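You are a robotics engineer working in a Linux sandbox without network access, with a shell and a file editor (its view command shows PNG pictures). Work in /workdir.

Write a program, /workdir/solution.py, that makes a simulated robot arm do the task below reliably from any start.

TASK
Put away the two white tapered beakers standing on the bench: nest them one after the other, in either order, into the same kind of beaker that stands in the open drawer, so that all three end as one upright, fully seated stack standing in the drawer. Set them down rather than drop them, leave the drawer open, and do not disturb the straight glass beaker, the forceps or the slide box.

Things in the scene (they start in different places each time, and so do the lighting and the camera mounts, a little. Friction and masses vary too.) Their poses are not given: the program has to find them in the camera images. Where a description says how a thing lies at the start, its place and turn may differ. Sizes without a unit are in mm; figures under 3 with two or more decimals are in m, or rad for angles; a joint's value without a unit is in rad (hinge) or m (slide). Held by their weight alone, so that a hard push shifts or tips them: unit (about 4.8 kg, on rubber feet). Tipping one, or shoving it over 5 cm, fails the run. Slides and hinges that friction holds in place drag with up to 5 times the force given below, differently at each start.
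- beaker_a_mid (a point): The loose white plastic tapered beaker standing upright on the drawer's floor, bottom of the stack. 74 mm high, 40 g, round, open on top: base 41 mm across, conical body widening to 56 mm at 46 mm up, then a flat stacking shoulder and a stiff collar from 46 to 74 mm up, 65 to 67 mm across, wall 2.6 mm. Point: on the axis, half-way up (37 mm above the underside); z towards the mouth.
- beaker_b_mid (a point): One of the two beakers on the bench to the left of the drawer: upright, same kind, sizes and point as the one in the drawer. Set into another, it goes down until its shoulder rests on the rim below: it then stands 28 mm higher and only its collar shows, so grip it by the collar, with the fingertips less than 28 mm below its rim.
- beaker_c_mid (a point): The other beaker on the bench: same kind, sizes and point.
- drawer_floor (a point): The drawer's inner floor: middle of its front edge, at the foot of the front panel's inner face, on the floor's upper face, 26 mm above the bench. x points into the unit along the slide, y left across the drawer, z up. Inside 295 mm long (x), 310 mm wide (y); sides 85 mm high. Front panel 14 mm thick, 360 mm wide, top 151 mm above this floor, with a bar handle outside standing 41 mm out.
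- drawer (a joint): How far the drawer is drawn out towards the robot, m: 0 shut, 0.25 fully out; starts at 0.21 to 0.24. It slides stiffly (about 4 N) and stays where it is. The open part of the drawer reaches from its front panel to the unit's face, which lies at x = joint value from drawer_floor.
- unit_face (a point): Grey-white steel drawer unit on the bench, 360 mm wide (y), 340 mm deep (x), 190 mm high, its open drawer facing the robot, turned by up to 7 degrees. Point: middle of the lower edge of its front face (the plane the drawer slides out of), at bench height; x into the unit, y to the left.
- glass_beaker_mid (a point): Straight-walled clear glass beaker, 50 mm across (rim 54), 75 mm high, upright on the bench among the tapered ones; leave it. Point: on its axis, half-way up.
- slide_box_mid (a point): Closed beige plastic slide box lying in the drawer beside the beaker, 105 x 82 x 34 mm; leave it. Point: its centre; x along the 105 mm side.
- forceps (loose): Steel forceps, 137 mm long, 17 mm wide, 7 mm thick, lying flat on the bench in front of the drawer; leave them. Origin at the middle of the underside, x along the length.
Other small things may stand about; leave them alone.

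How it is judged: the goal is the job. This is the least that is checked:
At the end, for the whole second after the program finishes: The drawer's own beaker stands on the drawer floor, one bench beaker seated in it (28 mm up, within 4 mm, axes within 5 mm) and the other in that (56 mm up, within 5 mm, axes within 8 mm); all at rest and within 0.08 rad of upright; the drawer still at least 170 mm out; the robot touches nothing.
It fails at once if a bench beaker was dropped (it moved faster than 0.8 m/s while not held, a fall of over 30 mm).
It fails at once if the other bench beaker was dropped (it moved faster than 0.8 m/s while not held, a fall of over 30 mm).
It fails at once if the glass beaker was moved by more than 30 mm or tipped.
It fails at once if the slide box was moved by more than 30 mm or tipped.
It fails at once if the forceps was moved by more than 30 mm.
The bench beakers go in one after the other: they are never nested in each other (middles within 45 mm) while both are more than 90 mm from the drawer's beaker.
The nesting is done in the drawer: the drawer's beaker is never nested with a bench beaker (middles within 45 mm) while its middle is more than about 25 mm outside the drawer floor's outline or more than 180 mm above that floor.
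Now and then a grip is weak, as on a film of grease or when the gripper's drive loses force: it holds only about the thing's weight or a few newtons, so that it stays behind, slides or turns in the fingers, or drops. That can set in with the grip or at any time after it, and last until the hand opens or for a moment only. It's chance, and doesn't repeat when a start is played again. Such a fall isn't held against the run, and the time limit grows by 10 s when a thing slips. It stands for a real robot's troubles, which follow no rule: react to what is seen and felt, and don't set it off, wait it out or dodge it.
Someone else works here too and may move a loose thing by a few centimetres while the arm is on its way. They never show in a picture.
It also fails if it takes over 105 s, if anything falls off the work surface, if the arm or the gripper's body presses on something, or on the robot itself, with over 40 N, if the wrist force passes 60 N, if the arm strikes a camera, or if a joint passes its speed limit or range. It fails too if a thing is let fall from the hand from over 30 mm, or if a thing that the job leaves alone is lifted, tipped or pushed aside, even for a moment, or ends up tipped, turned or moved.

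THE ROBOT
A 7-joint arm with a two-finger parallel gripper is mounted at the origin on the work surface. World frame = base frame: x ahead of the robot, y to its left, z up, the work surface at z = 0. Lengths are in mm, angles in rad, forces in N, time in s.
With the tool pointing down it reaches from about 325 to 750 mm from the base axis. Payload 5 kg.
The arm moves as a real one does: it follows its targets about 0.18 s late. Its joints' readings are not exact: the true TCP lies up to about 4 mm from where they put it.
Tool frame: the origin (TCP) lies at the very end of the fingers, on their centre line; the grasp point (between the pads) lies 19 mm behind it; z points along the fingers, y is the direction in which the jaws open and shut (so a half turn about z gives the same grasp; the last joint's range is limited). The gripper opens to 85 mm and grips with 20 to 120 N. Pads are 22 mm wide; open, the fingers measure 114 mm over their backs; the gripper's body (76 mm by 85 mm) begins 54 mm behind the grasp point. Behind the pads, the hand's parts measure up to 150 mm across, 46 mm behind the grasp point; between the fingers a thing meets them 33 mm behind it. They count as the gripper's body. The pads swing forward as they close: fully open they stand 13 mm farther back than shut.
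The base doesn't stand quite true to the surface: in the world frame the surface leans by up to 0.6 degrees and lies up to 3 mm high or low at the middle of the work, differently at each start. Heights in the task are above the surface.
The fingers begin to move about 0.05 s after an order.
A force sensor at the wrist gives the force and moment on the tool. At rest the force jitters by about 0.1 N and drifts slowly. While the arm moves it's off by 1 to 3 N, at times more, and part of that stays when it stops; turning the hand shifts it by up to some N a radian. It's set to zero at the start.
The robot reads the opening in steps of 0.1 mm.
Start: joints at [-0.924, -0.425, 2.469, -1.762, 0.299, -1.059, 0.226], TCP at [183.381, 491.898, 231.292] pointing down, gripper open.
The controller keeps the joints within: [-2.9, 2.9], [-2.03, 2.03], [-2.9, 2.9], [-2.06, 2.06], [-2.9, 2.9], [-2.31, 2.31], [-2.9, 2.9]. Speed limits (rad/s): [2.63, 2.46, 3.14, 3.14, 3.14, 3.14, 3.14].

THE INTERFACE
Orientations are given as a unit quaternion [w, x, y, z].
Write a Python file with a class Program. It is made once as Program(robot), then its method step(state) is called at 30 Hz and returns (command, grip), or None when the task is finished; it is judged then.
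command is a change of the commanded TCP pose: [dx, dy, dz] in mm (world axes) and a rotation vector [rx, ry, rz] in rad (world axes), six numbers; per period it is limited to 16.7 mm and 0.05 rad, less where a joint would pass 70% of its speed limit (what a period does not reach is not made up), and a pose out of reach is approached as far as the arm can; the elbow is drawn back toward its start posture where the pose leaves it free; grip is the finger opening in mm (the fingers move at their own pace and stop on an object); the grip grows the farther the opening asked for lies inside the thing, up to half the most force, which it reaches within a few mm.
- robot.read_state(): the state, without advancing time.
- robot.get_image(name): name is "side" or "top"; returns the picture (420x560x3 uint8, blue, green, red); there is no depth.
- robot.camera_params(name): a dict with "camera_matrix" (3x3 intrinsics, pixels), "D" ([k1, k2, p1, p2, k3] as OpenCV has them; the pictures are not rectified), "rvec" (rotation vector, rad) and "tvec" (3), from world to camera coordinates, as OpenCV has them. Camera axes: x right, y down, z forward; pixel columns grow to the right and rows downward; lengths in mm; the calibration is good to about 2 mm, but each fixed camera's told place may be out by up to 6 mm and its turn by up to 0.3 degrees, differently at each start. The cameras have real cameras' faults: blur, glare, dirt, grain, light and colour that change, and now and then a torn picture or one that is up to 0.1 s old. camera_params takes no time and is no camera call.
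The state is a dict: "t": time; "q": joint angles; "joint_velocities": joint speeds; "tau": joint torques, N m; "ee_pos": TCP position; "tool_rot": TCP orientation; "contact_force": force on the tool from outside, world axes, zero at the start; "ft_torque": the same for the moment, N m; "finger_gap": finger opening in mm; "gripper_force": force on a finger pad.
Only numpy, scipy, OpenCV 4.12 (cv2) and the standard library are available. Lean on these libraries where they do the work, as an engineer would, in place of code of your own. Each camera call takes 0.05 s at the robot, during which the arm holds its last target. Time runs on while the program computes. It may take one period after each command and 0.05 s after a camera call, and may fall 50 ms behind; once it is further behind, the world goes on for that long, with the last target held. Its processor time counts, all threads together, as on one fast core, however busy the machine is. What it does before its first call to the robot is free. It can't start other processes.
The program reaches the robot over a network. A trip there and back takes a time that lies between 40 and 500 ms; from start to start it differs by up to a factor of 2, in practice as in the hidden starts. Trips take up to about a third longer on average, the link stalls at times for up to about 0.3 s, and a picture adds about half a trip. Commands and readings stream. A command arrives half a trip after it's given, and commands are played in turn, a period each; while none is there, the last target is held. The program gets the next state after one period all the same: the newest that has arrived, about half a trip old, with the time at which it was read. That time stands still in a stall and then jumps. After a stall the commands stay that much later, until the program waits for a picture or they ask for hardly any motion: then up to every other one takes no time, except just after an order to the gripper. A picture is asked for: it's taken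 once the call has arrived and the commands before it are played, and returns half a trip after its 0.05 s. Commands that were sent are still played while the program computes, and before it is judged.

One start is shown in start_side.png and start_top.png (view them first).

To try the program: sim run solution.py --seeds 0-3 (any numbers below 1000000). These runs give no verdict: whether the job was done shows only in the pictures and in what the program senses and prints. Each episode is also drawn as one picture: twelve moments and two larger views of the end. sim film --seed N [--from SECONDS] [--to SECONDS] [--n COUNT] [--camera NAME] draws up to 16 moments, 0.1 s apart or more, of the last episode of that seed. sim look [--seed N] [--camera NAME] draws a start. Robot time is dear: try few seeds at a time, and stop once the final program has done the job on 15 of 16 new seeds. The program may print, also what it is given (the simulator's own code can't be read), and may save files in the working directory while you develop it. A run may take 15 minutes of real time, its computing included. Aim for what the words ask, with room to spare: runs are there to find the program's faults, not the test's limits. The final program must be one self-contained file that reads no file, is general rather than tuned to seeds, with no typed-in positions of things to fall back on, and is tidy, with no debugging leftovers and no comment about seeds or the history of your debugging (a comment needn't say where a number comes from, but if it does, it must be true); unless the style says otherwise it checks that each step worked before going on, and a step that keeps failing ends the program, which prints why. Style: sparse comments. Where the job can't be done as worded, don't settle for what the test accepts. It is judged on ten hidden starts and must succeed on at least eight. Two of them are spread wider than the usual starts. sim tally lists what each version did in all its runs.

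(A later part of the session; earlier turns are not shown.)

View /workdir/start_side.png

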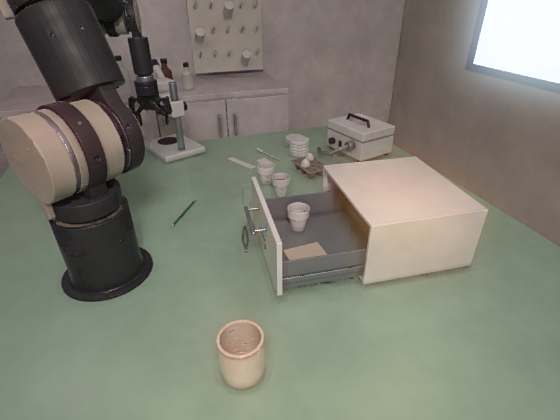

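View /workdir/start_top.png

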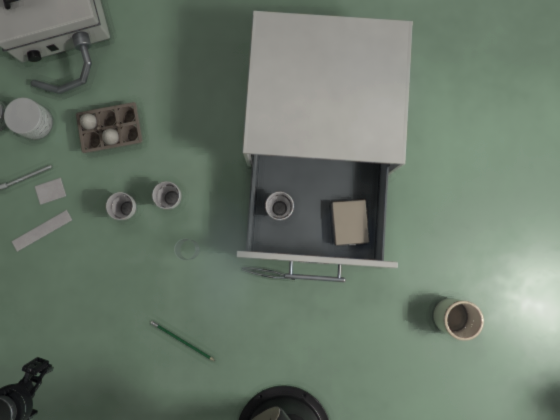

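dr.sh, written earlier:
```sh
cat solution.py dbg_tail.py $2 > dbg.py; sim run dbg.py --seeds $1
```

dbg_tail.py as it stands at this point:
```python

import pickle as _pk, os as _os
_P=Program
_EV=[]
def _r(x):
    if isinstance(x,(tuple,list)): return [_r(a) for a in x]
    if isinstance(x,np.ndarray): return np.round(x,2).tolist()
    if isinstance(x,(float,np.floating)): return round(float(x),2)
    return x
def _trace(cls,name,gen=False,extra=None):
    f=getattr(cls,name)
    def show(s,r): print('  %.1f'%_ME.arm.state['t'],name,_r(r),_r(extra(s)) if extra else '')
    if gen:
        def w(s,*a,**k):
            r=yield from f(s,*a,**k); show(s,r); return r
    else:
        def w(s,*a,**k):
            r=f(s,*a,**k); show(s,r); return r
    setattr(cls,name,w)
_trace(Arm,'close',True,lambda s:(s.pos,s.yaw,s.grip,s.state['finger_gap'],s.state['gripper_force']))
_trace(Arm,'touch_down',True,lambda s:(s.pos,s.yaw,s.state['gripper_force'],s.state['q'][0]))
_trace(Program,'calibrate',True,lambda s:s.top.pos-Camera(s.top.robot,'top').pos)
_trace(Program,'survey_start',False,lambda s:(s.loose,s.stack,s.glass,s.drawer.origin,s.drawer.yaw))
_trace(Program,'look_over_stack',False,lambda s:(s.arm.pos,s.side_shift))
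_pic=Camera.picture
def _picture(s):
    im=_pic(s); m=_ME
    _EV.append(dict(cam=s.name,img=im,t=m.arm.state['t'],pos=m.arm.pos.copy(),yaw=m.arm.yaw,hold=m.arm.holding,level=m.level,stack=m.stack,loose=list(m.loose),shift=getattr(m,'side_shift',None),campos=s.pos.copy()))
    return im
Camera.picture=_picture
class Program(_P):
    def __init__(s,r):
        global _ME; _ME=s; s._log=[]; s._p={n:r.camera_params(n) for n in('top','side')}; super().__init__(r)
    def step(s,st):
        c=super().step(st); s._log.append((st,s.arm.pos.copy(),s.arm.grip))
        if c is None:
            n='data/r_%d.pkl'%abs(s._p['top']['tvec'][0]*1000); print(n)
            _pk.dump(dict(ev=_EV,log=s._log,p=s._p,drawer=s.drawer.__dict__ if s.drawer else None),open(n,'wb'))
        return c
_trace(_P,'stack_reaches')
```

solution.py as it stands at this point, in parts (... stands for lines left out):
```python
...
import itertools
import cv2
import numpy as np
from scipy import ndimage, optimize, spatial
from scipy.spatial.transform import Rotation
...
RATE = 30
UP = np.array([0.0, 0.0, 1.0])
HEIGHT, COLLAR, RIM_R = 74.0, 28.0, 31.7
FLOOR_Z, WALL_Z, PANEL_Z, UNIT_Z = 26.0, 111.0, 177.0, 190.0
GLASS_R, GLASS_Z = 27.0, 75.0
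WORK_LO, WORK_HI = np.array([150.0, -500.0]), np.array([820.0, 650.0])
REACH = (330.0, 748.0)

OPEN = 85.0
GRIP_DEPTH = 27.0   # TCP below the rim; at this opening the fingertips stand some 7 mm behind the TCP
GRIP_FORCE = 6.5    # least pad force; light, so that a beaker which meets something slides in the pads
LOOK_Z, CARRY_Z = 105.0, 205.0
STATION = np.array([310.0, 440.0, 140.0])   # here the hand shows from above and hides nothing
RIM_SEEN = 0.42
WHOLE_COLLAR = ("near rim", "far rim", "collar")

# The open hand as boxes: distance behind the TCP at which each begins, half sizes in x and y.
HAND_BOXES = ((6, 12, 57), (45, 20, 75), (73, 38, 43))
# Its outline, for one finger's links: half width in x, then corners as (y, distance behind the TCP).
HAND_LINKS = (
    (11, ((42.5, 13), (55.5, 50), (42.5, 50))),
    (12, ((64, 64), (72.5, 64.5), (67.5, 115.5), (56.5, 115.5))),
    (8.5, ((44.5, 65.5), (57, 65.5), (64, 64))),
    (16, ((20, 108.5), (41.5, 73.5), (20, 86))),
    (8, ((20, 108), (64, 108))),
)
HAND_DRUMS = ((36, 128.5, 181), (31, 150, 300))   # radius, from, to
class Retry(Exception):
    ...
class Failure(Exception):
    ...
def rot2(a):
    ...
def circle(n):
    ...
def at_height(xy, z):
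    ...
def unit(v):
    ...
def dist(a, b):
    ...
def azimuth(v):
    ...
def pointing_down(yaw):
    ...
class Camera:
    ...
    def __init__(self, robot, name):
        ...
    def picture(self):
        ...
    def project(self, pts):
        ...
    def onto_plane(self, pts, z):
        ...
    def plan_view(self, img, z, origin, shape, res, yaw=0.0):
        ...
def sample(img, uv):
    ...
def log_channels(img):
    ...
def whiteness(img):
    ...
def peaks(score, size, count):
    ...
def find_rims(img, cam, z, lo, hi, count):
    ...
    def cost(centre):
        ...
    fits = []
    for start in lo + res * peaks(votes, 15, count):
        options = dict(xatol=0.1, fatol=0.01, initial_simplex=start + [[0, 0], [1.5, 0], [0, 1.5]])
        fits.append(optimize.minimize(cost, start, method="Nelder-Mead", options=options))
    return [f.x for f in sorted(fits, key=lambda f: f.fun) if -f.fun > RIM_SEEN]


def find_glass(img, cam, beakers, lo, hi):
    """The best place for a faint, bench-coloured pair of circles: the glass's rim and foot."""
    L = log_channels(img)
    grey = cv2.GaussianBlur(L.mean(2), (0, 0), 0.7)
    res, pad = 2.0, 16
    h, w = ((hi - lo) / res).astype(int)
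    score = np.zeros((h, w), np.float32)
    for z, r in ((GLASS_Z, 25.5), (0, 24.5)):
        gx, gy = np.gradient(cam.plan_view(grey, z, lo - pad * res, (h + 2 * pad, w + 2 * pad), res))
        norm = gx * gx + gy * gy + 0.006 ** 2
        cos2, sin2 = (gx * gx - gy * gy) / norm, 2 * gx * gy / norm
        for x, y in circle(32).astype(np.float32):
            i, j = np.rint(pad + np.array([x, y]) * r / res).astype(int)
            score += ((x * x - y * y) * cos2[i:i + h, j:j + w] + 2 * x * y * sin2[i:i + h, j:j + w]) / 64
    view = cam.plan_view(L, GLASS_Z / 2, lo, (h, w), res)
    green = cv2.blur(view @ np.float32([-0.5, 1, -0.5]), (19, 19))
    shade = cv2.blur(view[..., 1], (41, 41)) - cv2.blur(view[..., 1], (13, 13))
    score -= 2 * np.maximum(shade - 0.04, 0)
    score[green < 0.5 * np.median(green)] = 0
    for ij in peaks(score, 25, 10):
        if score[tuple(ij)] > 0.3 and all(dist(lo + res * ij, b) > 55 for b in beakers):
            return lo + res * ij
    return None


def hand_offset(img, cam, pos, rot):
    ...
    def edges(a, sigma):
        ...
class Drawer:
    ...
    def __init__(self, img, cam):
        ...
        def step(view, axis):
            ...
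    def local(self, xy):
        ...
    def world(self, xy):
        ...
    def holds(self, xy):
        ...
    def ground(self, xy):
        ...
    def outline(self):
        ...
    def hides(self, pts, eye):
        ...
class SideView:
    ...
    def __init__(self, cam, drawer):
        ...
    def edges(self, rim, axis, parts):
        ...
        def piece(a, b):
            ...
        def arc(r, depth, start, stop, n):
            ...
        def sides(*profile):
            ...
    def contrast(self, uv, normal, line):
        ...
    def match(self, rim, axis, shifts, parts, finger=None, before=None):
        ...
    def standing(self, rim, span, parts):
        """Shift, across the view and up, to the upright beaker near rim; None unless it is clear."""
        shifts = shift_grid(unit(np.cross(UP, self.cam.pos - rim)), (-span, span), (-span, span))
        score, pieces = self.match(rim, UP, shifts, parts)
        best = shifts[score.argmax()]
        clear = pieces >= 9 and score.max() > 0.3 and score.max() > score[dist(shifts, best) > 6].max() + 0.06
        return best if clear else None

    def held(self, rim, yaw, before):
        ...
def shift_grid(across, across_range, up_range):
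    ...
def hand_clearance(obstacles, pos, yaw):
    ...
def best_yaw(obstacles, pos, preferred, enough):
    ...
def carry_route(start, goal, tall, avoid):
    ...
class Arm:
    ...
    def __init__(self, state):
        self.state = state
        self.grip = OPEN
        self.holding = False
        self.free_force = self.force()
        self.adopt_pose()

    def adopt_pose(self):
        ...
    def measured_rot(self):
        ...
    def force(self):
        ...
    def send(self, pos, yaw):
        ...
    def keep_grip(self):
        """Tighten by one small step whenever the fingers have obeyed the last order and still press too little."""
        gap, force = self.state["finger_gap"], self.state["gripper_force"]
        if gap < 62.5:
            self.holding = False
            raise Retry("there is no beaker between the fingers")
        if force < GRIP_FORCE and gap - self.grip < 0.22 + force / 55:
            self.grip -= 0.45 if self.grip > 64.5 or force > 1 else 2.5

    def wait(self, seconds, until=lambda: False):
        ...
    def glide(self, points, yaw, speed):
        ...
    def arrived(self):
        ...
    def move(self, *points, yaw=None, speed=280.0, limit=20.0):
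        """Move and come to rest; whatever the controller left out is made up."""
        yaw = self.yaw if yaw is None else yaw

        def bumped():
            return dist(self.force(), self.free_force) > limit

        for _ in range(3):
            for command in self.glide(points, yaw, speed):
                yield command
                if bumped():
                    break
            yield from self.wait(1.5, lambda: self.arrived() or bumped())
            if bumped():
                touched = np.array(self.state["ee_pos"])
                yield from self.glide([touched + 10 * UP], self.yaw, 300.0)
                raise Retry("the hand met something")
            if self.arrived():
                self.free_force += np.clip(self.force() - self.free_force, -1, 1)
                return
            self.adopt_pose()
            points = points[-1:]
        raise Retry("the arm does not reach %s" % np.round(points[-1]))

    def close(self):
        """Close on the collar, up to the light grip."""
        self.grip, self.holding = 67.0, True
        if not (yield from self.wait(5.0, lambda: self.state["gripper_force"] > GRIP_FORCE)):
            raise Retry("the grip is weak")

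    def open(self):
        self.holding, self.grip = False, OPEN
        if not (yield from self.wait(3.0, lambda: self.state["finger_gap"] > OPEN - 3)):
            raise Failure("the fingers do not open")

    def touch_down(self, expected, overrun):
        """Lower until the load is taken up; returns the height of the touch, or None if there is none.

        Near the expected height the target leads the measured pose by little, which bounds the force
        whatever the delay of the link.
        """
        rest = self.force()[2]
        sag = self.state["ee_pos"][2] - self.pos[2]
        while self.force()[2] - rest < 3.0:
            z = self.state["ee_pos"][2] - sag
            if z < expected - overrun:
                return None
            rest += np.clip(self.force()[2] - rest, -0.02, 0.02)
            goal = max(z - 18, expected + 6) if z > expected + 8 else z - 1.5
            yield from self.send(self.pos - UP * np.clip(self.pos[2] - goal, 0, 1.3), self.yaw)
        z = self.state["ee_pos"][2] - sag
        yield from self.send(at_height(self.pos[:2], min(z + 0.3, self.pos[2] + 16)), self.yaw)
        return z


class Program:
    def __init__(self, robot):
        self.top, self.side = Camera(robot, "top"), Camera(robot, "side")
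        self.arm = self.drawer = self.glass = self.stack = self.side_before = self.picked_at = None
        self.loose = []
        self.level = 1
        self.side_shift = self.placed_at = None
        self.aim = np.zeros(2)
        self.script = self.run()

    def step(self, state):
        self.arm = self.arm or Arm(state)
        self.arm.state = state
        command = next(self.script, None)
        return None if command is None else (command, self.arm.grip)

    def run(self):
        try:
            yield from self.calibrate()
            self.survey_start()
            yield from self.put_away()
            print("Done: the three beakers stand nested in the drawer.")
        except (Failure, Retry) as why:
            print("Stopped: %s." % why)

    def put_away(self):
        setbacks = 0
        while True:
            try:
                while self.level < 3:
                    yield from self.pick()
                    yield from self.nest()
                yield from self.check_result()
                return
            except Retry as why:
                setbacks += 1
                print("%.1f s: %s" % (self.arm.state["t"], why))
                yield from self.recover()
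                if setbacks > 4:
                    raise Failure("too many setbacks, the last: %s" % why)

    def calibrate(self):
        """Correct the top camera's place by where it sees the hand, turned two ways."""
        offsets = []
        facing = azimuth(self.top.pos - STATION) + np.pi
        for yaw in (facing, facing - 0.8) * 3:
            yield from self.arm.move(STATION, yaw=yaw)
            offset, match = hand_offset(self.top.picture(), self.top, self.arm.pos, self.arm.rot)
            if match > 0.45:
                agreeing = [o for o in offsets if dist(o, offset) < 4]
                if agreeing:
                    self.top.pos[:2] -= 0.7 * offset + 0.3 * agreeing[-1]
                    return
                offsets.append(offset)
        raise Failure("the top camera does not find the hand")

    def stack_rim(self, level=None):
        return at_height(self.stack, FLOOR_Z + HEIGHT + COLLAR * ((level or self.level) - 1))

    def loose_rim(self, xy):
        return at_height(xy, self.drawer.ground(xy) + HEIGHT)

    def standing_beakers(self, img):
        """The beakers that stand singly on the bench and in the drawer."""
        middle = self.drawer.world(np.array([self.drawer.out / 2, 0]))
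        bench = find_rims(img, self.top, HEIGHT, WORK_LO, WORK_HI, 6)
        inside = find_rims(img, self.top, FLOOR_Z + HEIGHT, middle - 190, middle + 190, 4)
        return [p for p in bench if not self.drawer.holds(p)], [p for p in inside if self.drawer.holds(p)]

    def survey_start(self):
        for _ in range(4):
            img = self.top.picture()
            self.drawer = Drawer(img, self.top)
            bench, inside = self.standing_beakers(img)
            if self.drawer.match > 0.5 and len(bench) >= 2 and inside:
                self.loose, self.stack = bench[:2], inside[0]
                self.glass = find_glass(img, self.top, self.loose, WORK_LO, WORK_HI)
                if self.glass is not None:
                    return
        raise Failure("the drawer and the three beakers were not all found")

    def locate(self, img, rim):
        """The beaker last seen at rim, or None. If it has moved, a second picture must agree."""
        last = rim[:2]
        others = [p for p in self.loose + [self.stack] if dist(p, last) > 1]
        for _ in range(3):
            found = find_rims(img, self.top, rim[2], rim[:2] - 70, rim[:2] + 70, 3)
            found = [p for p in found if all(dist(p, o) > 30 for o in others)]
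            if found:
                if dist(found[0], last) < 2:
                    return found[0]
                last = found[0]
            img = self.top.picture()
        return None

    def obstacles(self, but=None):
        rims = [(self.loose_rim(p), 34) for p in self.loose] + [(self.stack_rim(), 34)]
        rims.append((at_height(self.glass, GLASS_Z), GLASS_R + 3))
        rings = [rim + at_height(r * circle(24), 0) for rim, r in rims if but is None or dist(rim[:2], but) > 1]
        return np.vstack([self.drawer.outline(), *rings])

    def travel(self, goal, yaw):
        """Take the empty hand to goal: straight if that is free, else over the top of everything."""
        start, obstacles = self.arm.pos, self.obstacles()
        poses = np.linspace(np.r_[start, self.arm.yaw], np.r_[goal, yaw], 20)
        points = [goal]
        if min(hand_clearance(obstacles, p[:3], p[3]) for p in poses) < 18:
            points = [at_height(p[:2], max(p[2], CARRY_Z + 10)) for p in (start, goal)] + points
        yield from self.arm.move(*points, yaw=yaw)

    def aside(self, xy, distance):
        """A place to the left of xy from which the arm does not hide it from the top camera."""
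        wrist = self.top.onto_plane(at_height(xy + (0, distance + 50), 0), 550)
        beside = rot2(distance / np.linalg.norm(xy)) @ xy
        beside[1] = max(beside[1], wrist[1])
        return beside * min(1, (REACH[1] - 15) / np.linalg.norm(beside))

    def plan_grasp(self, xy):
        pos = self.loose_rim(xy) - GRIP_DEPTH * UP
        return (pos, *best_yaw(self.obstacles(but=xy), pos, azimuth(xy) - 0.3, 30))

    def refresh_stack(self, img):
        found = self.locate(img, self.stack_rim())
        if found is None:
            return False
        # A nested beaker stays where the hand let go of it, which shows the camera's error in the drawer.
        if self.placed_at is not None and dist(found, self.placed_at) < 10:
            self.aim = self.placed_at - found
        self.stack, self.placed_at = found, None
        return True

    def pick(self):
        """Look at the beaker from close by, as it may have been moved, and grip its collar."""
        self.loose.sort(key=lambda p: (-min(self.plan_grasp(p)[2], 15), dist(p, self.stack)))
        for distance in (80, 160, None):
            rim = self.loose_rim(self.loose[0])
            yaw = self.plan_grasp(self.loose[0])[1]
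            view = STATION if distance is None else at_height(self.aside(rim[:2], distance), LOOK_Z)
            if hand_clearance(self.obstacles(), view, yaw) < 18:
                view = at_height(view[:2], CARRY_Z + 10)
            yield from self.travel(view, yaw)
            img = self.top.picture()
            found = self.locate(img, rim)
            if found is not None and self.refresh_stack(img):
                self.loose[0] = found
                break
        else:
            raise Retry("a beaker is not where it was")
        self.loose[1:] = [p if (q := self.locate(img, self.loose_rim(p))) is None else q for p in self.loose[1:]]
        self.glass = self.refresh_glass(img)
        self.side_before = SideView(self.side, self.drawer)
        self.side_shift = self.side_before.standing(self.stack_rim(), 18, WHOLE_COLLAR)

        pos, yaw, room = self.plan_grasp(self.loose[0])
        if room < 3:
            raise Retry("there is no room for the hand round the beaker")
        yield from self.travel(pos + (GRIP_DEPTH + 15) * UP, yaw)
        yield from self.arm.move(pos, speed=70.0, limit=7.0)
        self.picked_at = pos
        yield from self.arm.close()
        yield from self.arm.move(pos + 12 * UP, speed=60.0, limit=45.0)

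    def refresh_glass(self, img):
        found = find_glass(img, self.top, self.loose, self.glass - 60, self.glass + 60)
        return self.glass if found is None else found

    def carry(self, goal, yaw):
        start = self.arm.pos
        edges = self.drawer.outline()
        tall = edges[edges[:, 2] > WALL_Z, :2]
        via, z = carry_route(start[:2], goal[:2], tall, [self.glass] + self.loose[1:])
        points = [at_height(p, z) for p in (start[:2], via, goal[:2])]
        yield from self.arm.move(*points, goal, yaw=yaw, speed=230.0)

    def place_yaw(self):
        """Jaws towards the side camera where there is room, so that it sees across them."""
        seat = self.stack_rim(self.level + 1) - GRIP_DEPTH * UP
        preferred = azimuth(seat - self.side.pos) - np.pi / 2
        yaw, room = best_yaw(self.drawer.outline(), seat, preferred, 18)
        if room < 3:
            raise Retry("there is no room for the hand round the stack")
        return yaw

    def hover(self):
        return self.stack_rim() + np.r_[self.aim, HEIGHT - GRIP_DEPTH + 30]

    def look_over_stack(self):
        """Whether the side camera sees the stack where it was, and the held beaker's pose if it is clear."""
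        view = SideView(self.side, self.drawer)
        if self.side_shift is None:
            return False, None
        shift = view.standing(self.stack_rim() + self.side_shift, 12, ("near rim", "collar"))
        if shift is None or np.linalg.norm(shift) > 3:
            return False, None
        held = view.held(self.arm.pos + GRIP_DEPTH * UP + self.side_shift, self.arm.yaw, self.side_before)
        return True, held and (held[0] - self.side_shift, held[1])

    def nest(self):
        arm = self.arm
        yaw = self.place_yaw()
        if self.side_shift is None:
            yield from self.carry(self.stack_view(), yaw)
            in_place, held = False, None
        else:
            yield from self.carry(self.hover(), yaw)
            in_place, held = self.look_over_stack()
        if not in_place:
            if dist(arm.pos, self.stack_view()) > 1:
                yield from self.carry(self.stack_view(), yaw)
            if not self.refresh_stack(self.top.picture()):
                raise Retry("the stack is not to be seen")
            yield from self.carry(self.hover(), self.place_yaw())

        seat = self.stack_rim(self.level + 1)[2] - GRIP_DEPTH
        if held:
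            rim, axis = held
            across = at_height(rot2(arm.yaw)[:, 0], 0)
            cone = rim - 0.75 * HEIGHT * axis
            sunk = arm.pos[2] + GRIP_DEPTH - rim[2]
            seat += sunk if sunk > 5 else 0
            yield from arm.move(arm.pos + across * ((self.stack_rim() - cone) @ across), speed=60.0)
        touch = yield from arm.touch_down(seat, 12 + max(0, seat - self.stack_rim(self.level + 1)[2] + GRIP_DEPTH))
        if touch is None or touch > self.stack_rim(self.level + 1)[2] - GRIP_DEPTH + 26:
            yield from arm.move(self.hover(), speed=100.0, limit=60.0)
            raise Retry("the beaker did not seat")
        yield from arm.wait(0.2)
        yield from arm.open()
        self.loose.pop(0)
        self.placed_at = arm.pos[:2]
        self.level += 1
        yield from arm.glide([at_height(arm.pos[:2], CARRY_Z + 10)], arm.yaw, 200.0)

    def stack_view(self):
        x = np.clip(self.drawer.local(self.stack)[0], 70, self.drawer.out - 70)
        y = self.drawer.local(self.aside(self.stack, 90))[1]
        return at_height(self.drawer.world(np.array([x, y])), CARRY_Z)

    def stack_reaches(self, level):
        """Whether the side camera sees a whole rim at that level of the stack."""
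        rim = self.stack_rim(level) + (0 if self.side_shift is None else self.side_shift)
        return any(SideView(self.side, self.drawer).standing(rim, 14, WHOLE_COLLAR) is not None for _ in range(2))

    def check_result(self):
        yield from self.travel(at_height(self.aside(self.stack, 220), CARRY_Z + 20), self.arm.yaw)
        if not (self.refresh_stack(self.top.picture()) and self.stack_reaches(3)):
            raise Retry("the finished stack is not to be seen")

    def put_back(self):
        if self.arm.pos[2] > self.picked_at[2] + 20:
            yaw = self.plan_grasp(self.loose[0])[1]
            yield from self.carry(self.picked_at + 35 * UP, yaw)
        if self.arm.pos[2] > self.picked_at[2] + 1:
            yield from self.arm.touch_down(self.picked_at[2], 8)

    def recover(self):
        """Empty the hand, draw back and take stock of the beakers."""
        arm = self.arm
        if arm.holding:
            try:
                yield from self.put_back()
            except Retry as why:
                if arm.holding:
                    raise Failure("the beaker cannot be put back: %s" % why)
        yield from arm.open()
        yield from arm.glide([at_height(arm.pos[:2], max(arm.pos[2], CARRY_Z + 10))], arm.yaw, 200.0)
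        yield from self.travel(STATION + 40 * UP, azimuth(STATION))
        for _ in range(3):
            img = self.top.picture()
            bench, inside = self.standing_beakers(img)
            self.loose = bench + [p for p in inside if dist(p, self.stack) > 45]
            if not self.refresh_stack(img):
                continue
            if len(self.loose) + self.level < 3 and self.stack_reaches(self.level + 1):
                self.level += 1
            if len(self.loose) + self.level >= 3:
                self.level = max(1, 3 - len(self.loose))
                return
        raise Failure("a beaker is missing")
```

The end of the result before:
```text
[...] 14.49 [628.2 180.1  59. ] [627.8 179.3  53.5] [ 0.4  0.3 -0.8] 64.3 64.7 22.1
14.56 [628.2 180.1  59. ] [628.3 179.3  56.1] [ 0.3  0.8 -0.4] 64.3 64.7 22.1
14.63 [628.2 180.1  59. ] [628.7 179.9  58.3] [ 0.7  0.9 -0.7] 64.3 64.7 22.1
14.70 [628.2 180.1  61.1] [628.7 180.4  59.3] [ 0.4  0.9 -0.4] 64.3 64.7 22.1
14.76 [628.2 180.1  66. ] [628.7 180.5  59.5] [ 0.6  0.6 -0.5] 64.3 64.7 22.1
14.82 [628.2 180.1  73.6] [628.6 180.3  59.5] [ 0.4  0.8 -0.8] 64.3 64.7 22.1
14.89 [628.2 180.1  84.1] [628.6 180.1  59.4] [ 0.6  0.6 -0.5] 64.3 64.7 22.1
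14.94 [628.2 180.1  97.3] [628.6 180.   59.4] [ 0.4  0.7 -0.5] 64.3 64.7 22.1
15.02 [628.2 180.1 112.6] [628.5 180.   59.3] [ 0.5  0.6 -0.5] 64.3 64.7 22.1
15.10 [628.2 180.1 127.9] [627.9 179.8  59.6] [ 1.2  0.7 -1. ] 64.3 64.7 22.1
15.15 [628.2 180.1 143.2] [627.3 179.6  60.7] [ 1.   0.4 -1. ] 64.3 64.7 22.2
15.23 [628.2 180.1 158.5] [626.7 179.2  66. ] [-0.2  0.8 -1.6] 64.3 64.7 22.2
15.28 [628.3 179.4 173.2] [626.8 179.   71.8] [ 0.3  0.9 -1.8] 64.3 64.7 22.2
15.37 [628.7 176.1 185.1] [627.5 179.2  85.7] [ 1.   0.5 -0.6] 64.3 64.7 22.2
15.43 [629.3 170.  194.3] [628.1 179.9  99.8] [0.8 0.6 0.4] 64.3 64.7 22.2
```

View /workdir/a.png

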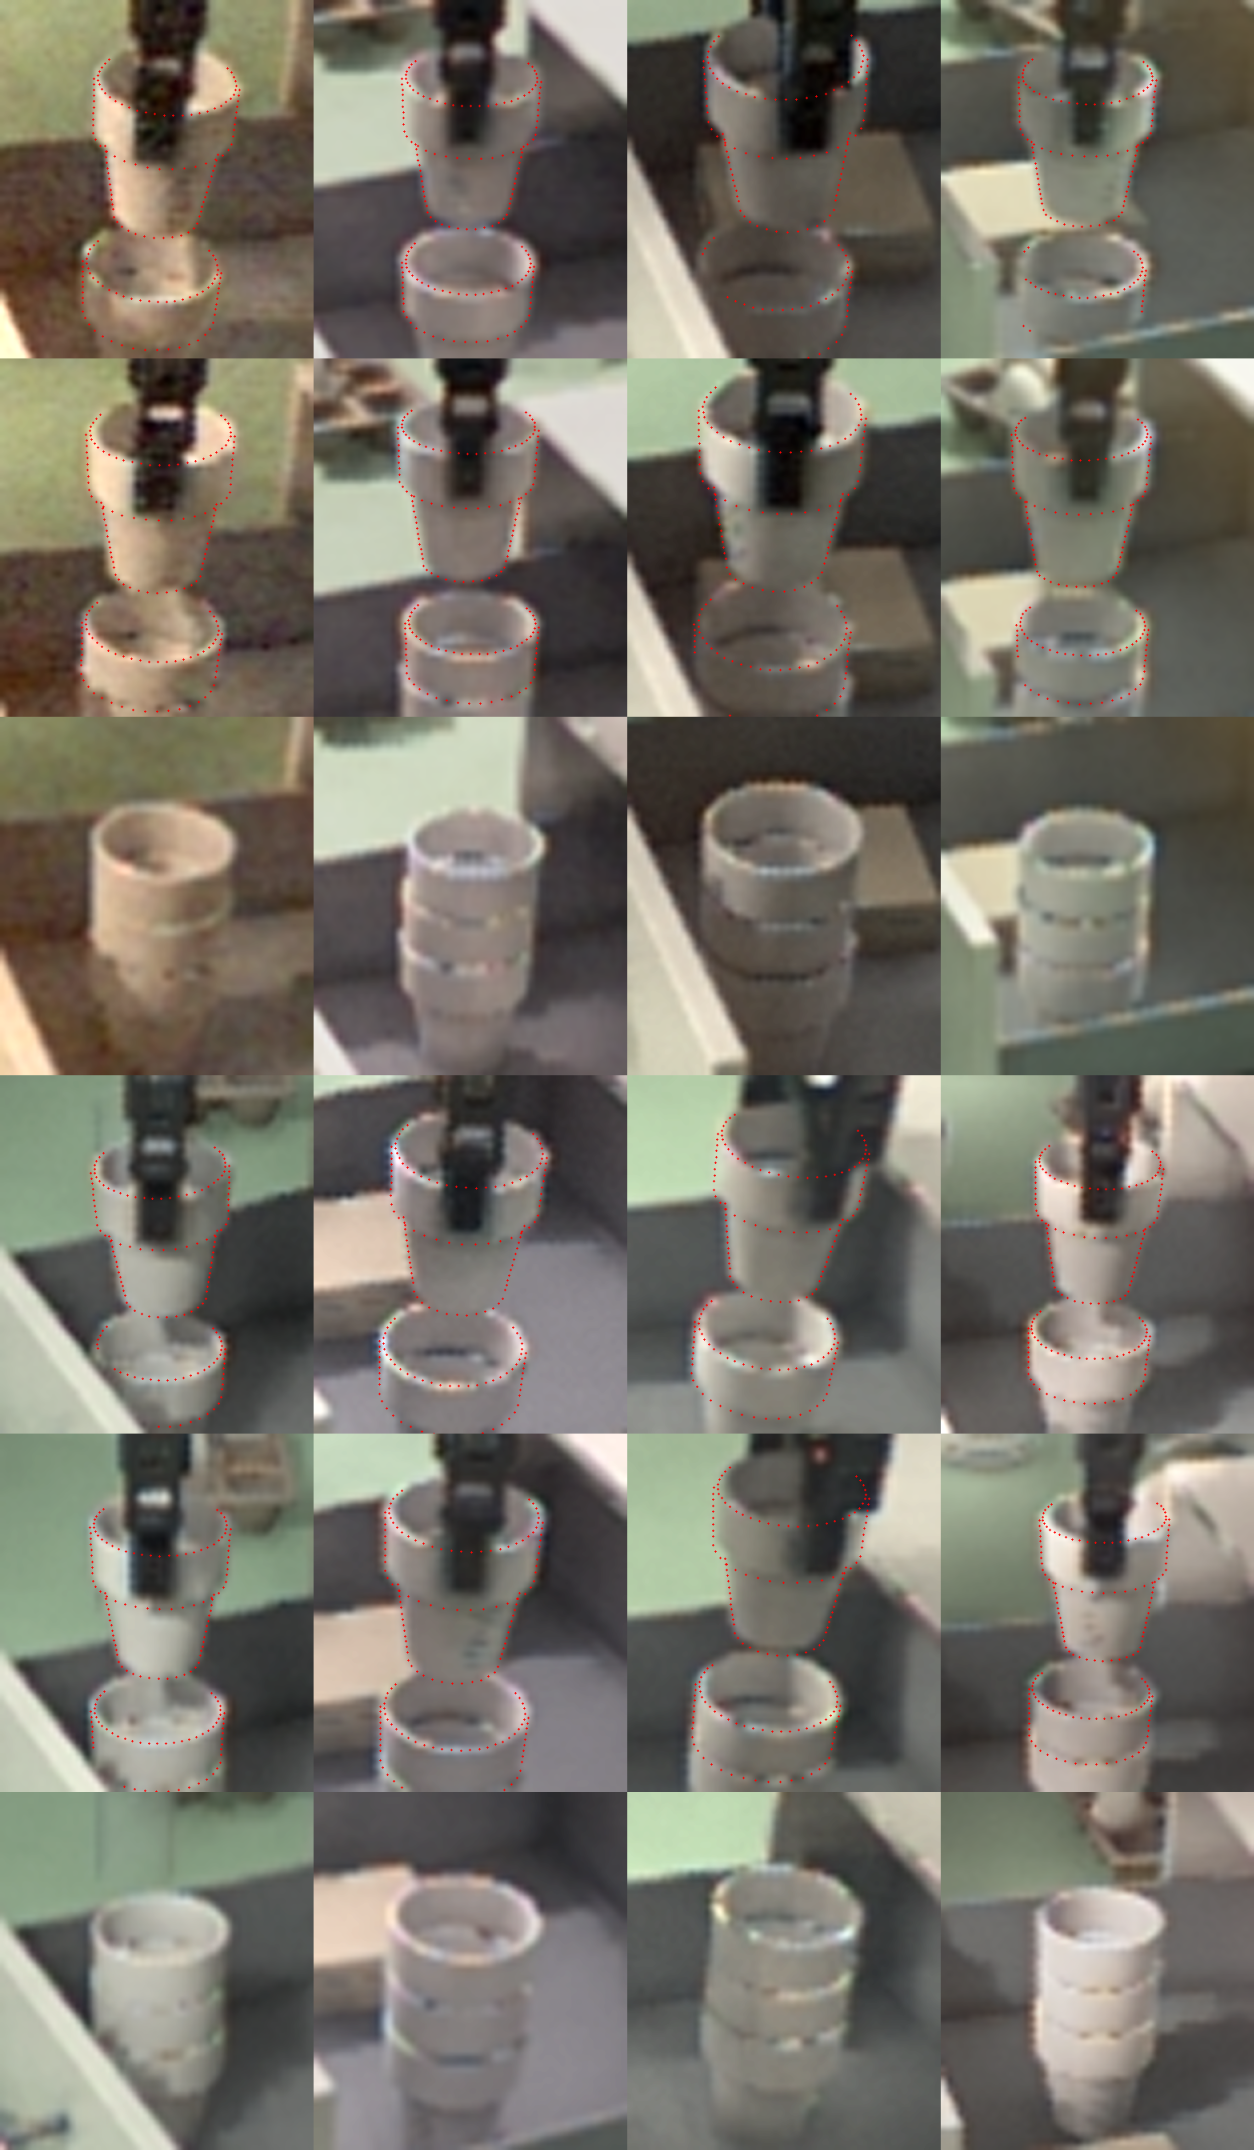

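```bash
cd /workdir; python3 - <<'E'
s=open('solution.py').read()
def rep(a,b):
    global s
    assert s.count(a)==1,(a,s.count(a)); s=s.replace(a,b)
def between(a,b,new):
    global s
    i=s.index(a);j=s.index(b,i) if b else len(s); s=s[:i]+new+s[j:]
rep("pieces >= 9 and score.max() > 0.3 and score.max() > score[dist(shifts, best) > 6].max() + 0.06","pieces >= 7 and score.max() > max(0.4, score[dist(shifts, best) > 6].max() + 0.07)")
rep('''        if force < GRIP_FORCE and gap - self.grip < 0.22 + force / 55:
            self.grip -= 0.45 if self.grip > 64.5 or force > 1 else 2.5
''','''        if force >= GRIP_FORCE or gap - self.grip > 0.22 + force / 55:
            self.slack_since = self.state["t"]
        elif self.state["t"] > self.slack_since + 0.12:
            self.grip -= 0.45 if self.grip > 64.4 or force > 1 else 2.5
            self.slack_since = self.state["t"]
''')
rep("        self.holding = False\n        self.free_force","        self.holding = False\n        self.slack_since = 0.0\n        self.free_force")
rep("self.free_force += np.clip(self.force() - self.free_force, -1, 1)","self.free_force = self.force()")
rep("self.wait(5.0, lambda","self.wait(6.0, lambda")
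between("    def touch_down","class Program",'''    def touch_down(self, slow_from, lowest):
        """Lower until the load is taken up; returns the height of the touch, or None if there is none.

        Below slow_from the target leads the measured pose by little, which bounds the force whatever
        the delay of the link.
        """
        rest = self.force()[2]
        sag = np.clip(self.state["ee_pos"][2] - self.pos[2], -0.4, 0.6)
        while (z := self.state["ee_pos"][2] - sag) > lowest:
            slow = z < slow_from + 2
            load = self.force()[2] - rest
            if load > (3 if slow else 6):
                yield from self.send(at_height(self.pos[:2], min(z + 0.3, self.pos[2] + 16)), self.yaw)
                return z
            rest += np.clip(load, -0.02, 0.02)
            goal = z - 1.5 if slow else max(z - 16, slow_from)
            yield from self.send(self.pos - UP * np.clip(self.pos[2] - goal, 0, 1.3), self.yaw)
        return None


''')
between("class Program",None,'''class Program:
    def __init__(self, robot):
        self.top, self.side = Camera(robot, "top"), Camera(robot, "side")
        self.arm = self.home = self.drawer = None
        self.stack, self.level = None, 1
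        self.loose = []            # the beakers still to be nested; the first is the one in work
        self.glass = []            # every place where the glass has been seen
        self.side_before = None    # the side view from before the present pick
        self.side_shift = None     # the side camera's error at the stack; None while it cannot see the stack
        self.aim = np.zeros(2)     # the top camera's error at the stack
        self.picked_at = self.placed_at = None
        self.script = self.run()

    def step(self, state):
        self.arm = self.arm or Arm(state)
        self.arm.state = state
        command = next(self.script, None)
        return None if command is None else (command, self.arm.grip)

    def run(self):
        try:
            self.home = self.arm.pos
            first = self.top.picture()
            yield from self.calibrate()
            self.survey(first)
            yield from self.put_away()
        except (Failure, Retry) as why:
            print(f"Stopped: {why}.")

    def put_away(self):
        for tries_left in reversed(range(5)):
            try:
                while self.level < 3:
                    yield from self.pick()
                    yield from self.nest()
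                yield from self.check_result()
                return
            except Retry as why:
                print(f"Setback at {self.arm.state['t']:.1f} s: {why}.")
                yield from self.withdraw()
                if not tries_left:
                    raise Failure(f"too many setbacks, the last: {why}")
                self.take_stock()

    # Seeing

    def calibrate(self):
        """Correct the top camera's place by where it sees the hand, turned two ways."""
        offsets = []
        facing = azimuth(STATION - self.top.pos)
        for yaw in (facing, facing - 0.8) * 3:
            yield from self.arm.move(STATION, yaw=yaw)
            offset, match = hand_offset(self.top.picture(), self.top, self.arm.pos, self.arm.rot)
            if match > 0.45:
                agreeing = [o for o in offsets if dist(o, offset) < 5]
                if agreeing:
                    self.top.pos[:2] -= 0.7 * offset + 0.3 * agreeing[-1]
                    return
                offsets.append(offset)
        raise Failure("the top camera does not find the hand")

    def survey(self, first):
        """Find the drawer, on which two pictures must agree, and the beakers."""
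        pictures, drawers = [first], [Drawer(first, self.top)]
        for _ in range(4):
            pictures.append(self.top.picture())
            self.drawer = Drawer(pictures[-1], self.top)
            if self.drawer.match > 0.5 and any(dist(d.origin, self.drawer.origin) < 8 for d in drawers):
                for img in pictures:
                    bench, inside = self.standing_beakers(img)
                    glass = find_glass(img, self.top, bench, WORK_LO, WORK_HI, 0.3)
                    if len(bench) >= 2 and inside and glass is not None:
                        self.loose, self.stack, self.glass = bench[:2], inside[0], [glass]
                        return
            drawers.append(self.drawer)
        raise Failure("the drawer, the three beakers and the glass were not all found")

    def stack_rim(self, level=None):
        return at_height(self.stack, FLOOR_Z + HEIGHT + COLLAR * ((level or self.level) - 1))

    def loose_rim(self, xy):
        return at_height(xy, self.drawer.ground(xy) + HEIGHT)

    def standing_beakers(self, img):
        """The upright beakers on the bench, and those in the drawer."""
        middle = self.drawer.world(np.array([self.drawer.out / 2, 0]))
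        bench = find_rims(img, self.top, HEIGHT, WORK_LO, WORK_HI, 6)
        inside = find_rims(img, self.top, FLOOR_Z + HEIGHT, middle - 190, middle + 190, 4)
        return [p for p in bench if not self.drawer.holds(p)], [p for p in inside if self.drawer.holds(p)]

    def rim_near(self, img, rim):
        others = [p for p in self.loose + [self.stack] if dist(p, rim[:2]) > 1]
        found = find_rims(img, self.top, rim[2], rim[:2] - 70, rim[:2] + 70, 3)
        return next((p for p in found if all(dist(p, other) > 30 for other in others)), None)

    def locate(self, img, rim):
        """The beaker last seen at rim, or None. If it has moved, a second picture must agree."""
        last = rim[:2]
        for attempt in range(3):
            found = self.rim_near(self.top.picture() if attempt else img, rim)
            if found is not None:
                if dist(found, last) < 3:
                    return found
                last = found
        return None

    def refresh_stack(self, img):
        found = self.locate(img, self.stack_rim())
        if found is None:
            return False
        # A nested beaker stays where the hand let go of it, which shows the camera's error in the drawer.
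        if self.placed_at is not None and dist(found, self.placed_at) < 10:
            self.aim = self.placed_at - found
        self.stack, self.placed_at = found, None
        return True

    def refresh_neighbours(self, img):
        for i in range(1, len(self.loose)):
            found = self.rim_near(img, self.loose_rim(self.loose[i]))
            if found is not None:
                self.loose[i] = found
        glass = find_glass(img, self.top, self.loose, self.glass[0] - 60, self.glass[0] + 60, 0.48)
        if glass is not None and dist(self.glass, glass).min() > 8:
            self.glass.append(glass)

    def stack_height_error(self, level):
        """How far above that level the side camera sees a whole rim on the stack; None if it sees none."""
        rim = self.stack_rim(level) + (0 if self.side_shift is None else self.side_shift)
        for _ in range(2):
            shift = SideView(self.side, self.drawer).standing(rim, 14, WHOLE_COLLAR)
            if shift is not None:
                return shift[2]
        return None

    def look_over_stack(self):
        """Whether the side camera sees the stack where it was, and the held beaker's pose if that is clear."""
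        view = SideView(self.side, self.drawer)
        shift = view.standing(self.stack_rim() + self.side_shift, 12, ("near rim", "collar"))
        held = view.held(self.arm.pos + GRIP_DEPTH * UP + self.side_shift, self.arm.yaw, self.side_before)
        return shift is not None and np.linalg.norm(shift) < 3.5, held and (held[0] - self.side_shift, held[1])

    def take_stock(self):
        """After a setback: which beakers are loose, and how high is the stack?"""
        for _ in range(3):
            img = self.top.picture()
            bench, inside = self.standing_beakers(img)
            inside.sort(key=lambda p: dist(p, self.stack))
            if inside and dist(inside[0], self.stack) < 60:
                self.stack = inside.pop(0)
            self.loose = (bench + inside)[:2]
            if not self.refresh_stack(img):
                continue
            level = 3 - len(self.loose)
            if level <= self.level or self.stack_height_error(level) is not None:
                self.level = level
                return
        raise Failure("a beaker has fallen over or is out of sight")

    # Planning and moving

    def obstacles(self, but=None):
        rims = [(self.loose_rim(p), 34) for p in self.loose] + [(self.stack_rim(), 34)]
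        rims += [(at_height(p, GLASS_Z), GLASS_R + 3) for p in self.glass]
        rings = [rim + at_height(r * circle(24), 0) for rim, r in rims if but is None or dist(rim[:2], but) > 1]
        return np.vstack([self.drawer.outline(), *rings])

    def plan_grasp(self, xy):
        pos = self.loose_rim(xy) - GRIP_DEPTH * UP
        return (pos, *best_yaw(self.obstacles(but=xy), pos, azimuth(xy) - 0.3, 30))

    def seat(self):
        return self.stack_rim(self.level + 1) - GRIP_DEPTH * UP

    def hover(self):
        return self.stack_rim() + np.r_[self.aim, HEIGHT - GRIP_DEPTH + 30]

    def place_yaw(self):
        """Jaws towards the side camera where there is room, so that it sees across them."""
        preferred = azimuth(self.seat() - self.side.pos) - np.pi / 2
        yaw, room = best_yaw(self.drawer.outline(), self.seat(), preferred, 18)
        if room < 3:
            raise Retry("there is no room for the hand round the stack")
        return yaw

    def aside(self, xy, distance):
        """A place to the left of xy from which the arm does not hide it from the top camera."""
        beside = rot2(distance / np.linalg.norm(xy)) @ xy
        wrist = self.top.onto_plane(at_height(xy + (0, distance + 50), 0), WRIST_Z)
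        beside[1] = max(beside[1], wrist[1])
        return beside * min(1, (REACH[1] - 15) / np.linalg.norm(beside))

    def stack_view(self):
        x = np.clip(self.drawer.local(self.stack)[0], 70, self.drawer.out - 70)
        y = self.drawer.local(self.aside(self.stack, 90))[1]
        return at_height(self.drawer.world(np.array([x, y])), CARRY_Z)

    def travel(self, goal, yaw):
        """Take the empty hand to goal: straight if that is free, else over the top of everything."""
        start, obstacles = self.arm.pos, self.obstacles()
        poses = np.linspace(np.r_[start, self.arm.yaw], np.r_[goal, yaw], 20)
        points = [goal]
        if min(hand_clearance(obstacles, p[:3], p[3]) for p in poses) < 18:
            points = [at_height(p[:2], max(p[2], CLEAR_Z)) for p in (start, goal)] + points
        yield from self.arm.move(*points, yaw=yaw)

    def carry(self, goal, yaw):
        start = self.arm.pos
        edges = self.drawer.outline()
        via, z = carry_route(start[:2], goal[:2], edges[edges[:, 2] > WALL_Z, :2], self.glass + self.loose[1:])
        points = [at_height(p, z) for p in (start[:2], via, goal[:2])]
        yield from self.arm.move(*points, goal, yaw=yaw, speed=230.0)

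    # The steps of the job

    def look_at_beaker(self):
        """Fix the beaker and the stack from as close by as the arm allows: they may have been moved."""
        rim = self.loose_rim(self.loose[0])
        yaw = self.plan_grasp(self.loose[0])[1]
        for place in (self.aside(rim[:2], 80), self.aside(rim[:2], 170), STATION[:2]):
            view = at_height(place, LOOK_Z)
            if hand_clearance(self.obstacles(), view, yaw) < 18:
                view = at_height(place, CLEAR_Z)
            yield from self.travel(view, yaw)
            img = self.top.picture()
            found = self.locate(img, rim)
            if found is not None and self.refresh_stack(img):
                self.loose[0] = found
                self.refresh_neighbours(img)
                return
        raise Retry("a beaker is not where it was")

    def pick(self):
        self.loose.sort(key=lambda p: (-min(self.plan_grasp(p)[2], 15), dist(p, self.stack)))
        yield from self.look_at_beaker()
        self.side_before = SideView(self.side, self.drawer)
        self.side_shift = self.side_before.standing(self.stack_rim(), 18, WHOLE_COLLAR)

        self.picked_at, yaw, room = self.plan_grasp(self.loose[0])
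        if room < 3:
            raise Retry("there is no room for the hand round the beaker")
        yield from self.travel(self.picked_at + (GRIP_DEPTH + 15) * UP, yaw)
        yield from self.arm.move(self.picked_at, speed=70.0, limit=7.0)
        yield from self.arm.close()
        yield from self.arm.move(self.picked_at + 12 * UP, speed=60.0, limit=45.0)
        if self.arm.state["gripper_force"] < GRIP_FORCE / 2:
            raise Retry("the grip has gone weak")

    def bring_over_stack(self):
        """Carry the beaker over the stack, seen afresh; returns its pose in the hand if that can be seen."""
        held = None
        if self.side_shift is not None:
            yield from self.carry(self.hover(), self.place_yaw())
            in_place, held = self.look_over_stack()
            if in_place:
                return held
        yield from self.carry(self.stack_view(), self.place_yaw())
        if not self.refresh_stack(self.top.picture()):
            raise Retry("the stack is not to be seen")
        yield from self.carry(self.hover(), self.place_yaw())
        return self.look_over_stack()[1] if held else None

    def nest(self):
        arm = self.arm
        held = yield from self.bring_over_stack()
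        seat, sunk = self.seat()[2], 0.0
        if held:
            rim, axis = held
            sunk = arm.pos[2] + GRIP_DEPTH - rim[2]
            across = at_height(rot2(arm.yaw)[:, 0], 0)
            miss = (self.stack_rim() - (rim - 0.75 * HEIGHT * axis)) @ across
            yield from arm.move(arm.pos + miss * across, speed=60.0)

        slow_from, lowest = seat + sunk + 6, seat + min(sunk, 0) - 9
        touch = yield from arm.touch_down(slow_from, lowest)
        if touch is not None and touch > seat + max(sunk, 0) + 26:
            yield from arm.move(self.hover(), speed=100.0, limit=60.0)
            raise Retry("the beaker met the rim of the stack")
        if touch is not None and touch > slow_from + 2:
            # A touch at speed pushes the beaker up between the pads, so it is set down once more.
            yield from arm.move(arm.pos + 2 * UP, limit=60.0)
            yield from arm.touch_down(arm.pos[2], lowest)
        # In a weak grip the beaker seats without a touch being felt; the next look checks the stack.
        yield from arm.wait(0.2)
        yield from arm.open()
        self.placed_at = arm.pos[:2]
        self.loose.pop(0)
        self.level += 1
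        yield from arm.rise()

    def check_result(self):
        yield from self.travel(at_height(self.aside(self.stack, 220), CLEAR_Z + 10), self.arm.yaw)
        if not self.refresh_stack(self.top.picture()):
            raise Retry("the finished stack is not to be seen")
        error = self.stack_height_error(3)
        if error is None:
            print("Done: the stack stands upright in the drawer; the side camera could not confirm its height.")
        elif self.side_shift is not None and abs(error) > 7:
            raise Failure(f"the stack's height is out by {error:.0f} mm")
        else:
            print("Done: the three beakers stand nested in the drawer.")

    def put_back(self):
        z = self.picked_at[2]
        if self.arm.pos[2] > z + 20:
            yield from self.carry(self.picked_at + 35 * UP, self.plan_grasp(self.loose[0])[1])
        if self.arm.pos[2] > z + 1:
            yield from self.arm.touch_down(z + 5, z - 12)

    def withdraw(self):
        """Empty the hand and take the arm out of the cameras' way."""
        if self.arm.holding:
            try:
                yield from self.put_back()
            except Retry as why:
                if self.arm.holding:
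                    raise Failure(f"the beaker cannot be put back: {why}")
        yield from self.arm.open()
        yield from self.arm.rise()
        yield from self.travel(self.home, azimuth(self.home))
''')
rep("    def touch_down",'''    def rise(self):
        yield from self.glide([at_height(self.pos[:2], max(self.pos[2], CLEAR_Z))], self.yaw, 200.0)

    def touch_down''')
rep("LOOK_Z, CARRY_Z = 105.0, 205.0\n","LOOK_Z, CARRY_Z, CLEAR_Z, WRIST_Z = 105.0, 205.0, 215.0, 550.0\n")
rep("beakers, lo, hi):","beakers, lo, hi, least):")
rep("score[tuple(ij)] > 0.3 and","score[tuple(ij)] > least and")
rep('''"the arm does not reach %s" % np.round(points[-1])''','''f"the arm does not reach {np.round(points[-1])}"''')
open('solution.py','w').write(s)
d=open('dbg_tail.py').read().replace("survey_start","survey").replace("stack_reaches","stack_height_error").replace("(s.arm.pos,s.side_shift)","(s.arm.pos,s.side_shift,s.aim)")
d+="_trace(_P,'take_stock',False,lambda s:(s.loose,s.stack,s.level))\n"
open('dbg_tail.py','w').write(d)
E
cat > x_faults.py <<'E'
# fault injection: first grip stays behind; second is shallow (sunk 13 mm) with a wrong stack place; third lets go 15 mm over the seat
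_n=[0]
_close=Arm.close
def close(s):
    _n[0]+=1
    if _n[0]==2: yield from s.move(s.pos+13*UP); s.pos=s.pos
    yield from _close(s)
    if _n[0]==1: s.grip=68.5
    if _n[0]==2: _ME.picked_at=s.pos; _ME.stack=_ME.stack+[8,22]
Arm.close=close
_kg=Arm.keep_grip
def kg(s):
    z=s.state['ee_pos'][2]
    if _n[0]==1 and s.grip==68.5 and z<100: s.state=dict(s.state,gripper_force=9.); return
    if _n[0]==3 and _ME.level==2 and dist(s.pos[:2],_ME.stack)<12 and z<_ME.seat()[2]+22:
        _n[0]=10; s.grip=69.; s._until=s.state['t']+1
    if _n[0]==10:
        if s.state['t']>s._until: s.holding=False; raise Retry('injected loss')
        return
    _kg(s)
Arm.keep_grip=kg
_st=Program.step
def step(s,st):
    if _n[0]==1 and s.arm.grip==68.5: st=dict(st,gripper_force=9.)
    return _st(s,st)
Program.step=step
E
sh dr.sh 12 x_faults.py; sh dr.sh 26;  sh dr.sh 13-15
```

```text
seed 12: ran (55.43 s, 0.38 s of it while the program computed)
  peaks (forces smoothed over 0.04 s; joint_speed as a share of its limit): {'wrist_N': 13.72, 'joint_speed': 0.41}
  printed:
      4.1 calibrate None [-0.78, -4.24, 0.0]
      4.1 survey None [[[484.24, 314.33], [571.97, 424.51]], [574.99, -42.28], [[578.0, 264.0]], [420.93, -7.72], -0.09]
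      11.0 close None [[484.1, 314.76, 47.0], 0.31, 67.0, 67.51, 7.82]
      15.3 look_over_stack [np.True_, None] [[574.99, -42.28, 177.0], [-6.33, 2.99, 4.0], [0.0, 0.0]]
      23.4 touch_down None [[574.99, -42.28, 90.57], -0.34, 9.0, -2.44]
      34.8 close None [[572.35, 423.56, 60.0], 0.38, 66.1, 66.22, 6.53]
      48.9 touch_down None [[574.94, -42.21, 118.57], -0.42, 6.59, -2.43]
      52.5 stack_height_error None 
    Done: the stack stands upright in the drawer; the side camera could not confirm its height.
    data/r_5631.pkl
seed 12 drawn, picture: /workdir/pics/film_21_12.png
1 run
seed 26: ran (55.43 s, 0.33 s of it while the program computed)
  peaks (forces smoothed over 0.04 s; joint_speed as a share of its limit): {'wrist_N': 21.8, 'joint_speed': 0.44}
  printed:
      3.9 calibrate None [5.82, -2.3, 0.0]
      3.9 survey None [[[459.05, 134.18], [559.34, 217.89]], [553.91, -340.47], [[524.0, 404.0]], [400.33, -301.46], 0.05]
      15.9 close None [[459.41, 134.08, 47.0], 0.02, 64.75, 65.05, 9.94]
      21.2 look_over_stack [np.True_, [[551.36, -338.9, 201.0], [0.0, 0.0, 1.0]]] [[553.91, -340.47, 177.0], [2.49, -1.67, 0.0], [0.0, 0.0]]
      26.9 touch_down 102.72 [[556.47, -342.04, 103.02], -0.55, 12.6, -2.9]
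      38.5 close None [[558.31, 218.22, 47.0], 0.11, 65.2, 65.4, 10.5]
      43.8 look_over_stack [np.True_, [[556.47, -342.04, 231.0], [0.0, 0.0, 1.0]]] [[556.47, -342.04, 205.0], [2.49, -1.67, -1.0], [2.88, -0.73]]
      49.5 touch_down 131.72 [[554.05, -340.55, 132.02], -0.55, 11.23, -2.89]
      53.1 stack_height_error 1.0 
    Done: the three beakers stand nested in the drawer.
    data/r_12582.pkl
seed 26 drawn, picture: /workdir/pics/film_22_26.png
1 run
seed 13: ran (52.25 s, 0.91 s of it while the program computed)
  peaks (forces smoothed over 0.04 s; joint_speed as a share of its limit): {'wrist_N': 18.38, 'joint_speed': 0.44}; upsets: ['beaker_b was moved 32 mm at 1.3 s']
  printed:
      3.9 calibrate None [-2.66, -4.9, 0.0]
      3.9 survey None [[[510.03, 219.23], [414.4, 385.71]], [678.95, 15.96], [[606.0, 252.0]], [529.59, -40.77], -0.05]
      14.9 close None [[510.24, 219.24, 47.0], 1.19, 67.0, 67.39, 11.2]
      19.8 look_over_stack [np.True_, [[678.87, 15.97, 206.0], [0.0, 0.0, 1.0]]] [[678.87, 15.97, 177.0], [-4.41, 2.35, -1.0], [0.0, 0.0]]
      26.8 touch_down 100.3 [[678.87, 15.97, 100.6], -0.24, 12.85, -2.5]
      35.6 close None [[415.2, 385.56, 47.0], 0.49, 67.0, 67.39, 8.82]
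      40.3 look_over_stack [np.True_, [[677.96, 16.36, 234.0], [0.0, 0.0, 1.0]]] [[678.87, 15.97, 205.0], [-4.41, 2.35, -1.0], [-0.04, -1.76]]
      46.4 touch_down 127.09 [[679.18, 15.83, 127.39], -0.41, 11.49, -2.5]
      49.9 stack_height_error -1.0 
    Done: the three beakers stand nested in the drawer.
    data/r_22968.pkl
seed 14: ran (54.43 s, 0.47 s of it while the program computed)
  peaks (forces smoothed over 0.04 s; joint_speed as a share of its limit): {'wrist_N': 15.37, 'joint_speed': 0.43}
  printed:
      4.0 calibrate None [5.42, -5.84, 0.0]
      4.0 survey None [[[680.9, 184.26], [544.89, 424.06]], [522.46, -347.22], [[450.0, 190.0]], [448.67, -274.94], 0.09]
      12.2 close None [[680.67, 183.67, 47.0], 0.0, 66.55, 66.81, 6.88]
      17.3 look_over_stack [False, [[526.41, -347.76, 208.0], [0.0, 0.0, 1.0]]] [[522.46, -347.16, 177.0], [-5.15, 3.08, -3.0], [0.0, 0.0]]
      22.5 look_over_stack [False, [[527.43, -348.01, 209.0], [0.0, 0.0, 1.0]]] [[522.49, -347.26, 177.0], [-5.15, 3.08, -3.0], [0.0, 0.0]]
      26.9 touch_down 102.86 [[517.54, -346.51, 103.16], -0.15, 8.28, -2.89]
      36.6 close None [[545.04, 423.44, 47.0], 0.4, 67.0, 67.16, 7.82]
      42.6 look_over_stack [np.True_, [[521.43, -347.46, 232.0], [0.0, 0.0, 1.0]]] [[517.54, -346.51, 205.0], [-4.3, 2.56, -4.0], [-3.19, 0.15]]
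      48.3 touch_down 133.22 [[516.7, -346.31, 133.52], -0.24, 8.3, -2.89]
      52.0 stack_height_error 1.0 
    Done: the three beakers stand nested in the drawer.
    data/r_3789.pkl
seed 15: ran (44.83 s, 0.42 s of it while the program computed)
  peaks (forces smoothed over 0.04 s; joint_speed as a share of its limit): {'wrist_N': 21.47, 'joint_speed': 0.4}
  printed:
      3.5 calibrate None [2.88, -4.9, 0.0]
      3.5 survey None [[[561.49, 386.22], [433.07, 194.11]], [603.41, 34.47], [[648.0, 306.0]], [496.41, 16.2], -0.1]
      11.8 close None [[433.11, 193.98, 47.0], -0.19, 64.75, 65.17, 8.2]
      16.3 look_over_stack [np.True_, [[605.18, 33.64, 206.0], [0.05, -0.02, 1.0]]] [[603.32, 34.38, 177.0], [-3.66, 1.61, -4.0], [0.0, 0.0]]
      21.6 touch_down 100.63 [[604.16, 34.05, 100.93], -0.38, 13.22, -2.35]
      30.8 close None [[561.8, 385.3, 47.0], 0.34, 64.75, 65.05, 8.92]
      34.5 look_over_stack [np.True_, [[606.02, 33.3, 235.0], [0.05, -0.02, 1.0]]] [[604.16, 34.05, 205.0], [-3.66, 1.62, -4.0], [-0.99, 0.23]]
      39.4 touch_down 126.28 [[605.94, 33.34, 126.58], -0.38, 11.79, -2.34]
      42.8 stack_height_error -1.0 
    Done: the three beakers stand nested in the drawer.
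    data/r_21982.pkl
seed 13 drawn, picture: /workdir/pics/film_25_13.png
seed 14 drawn, picture: /workdir/pics/film_25_14.png
seed 15 drawn, picture: /workdir/pics/film_25_15.png
3 run
```

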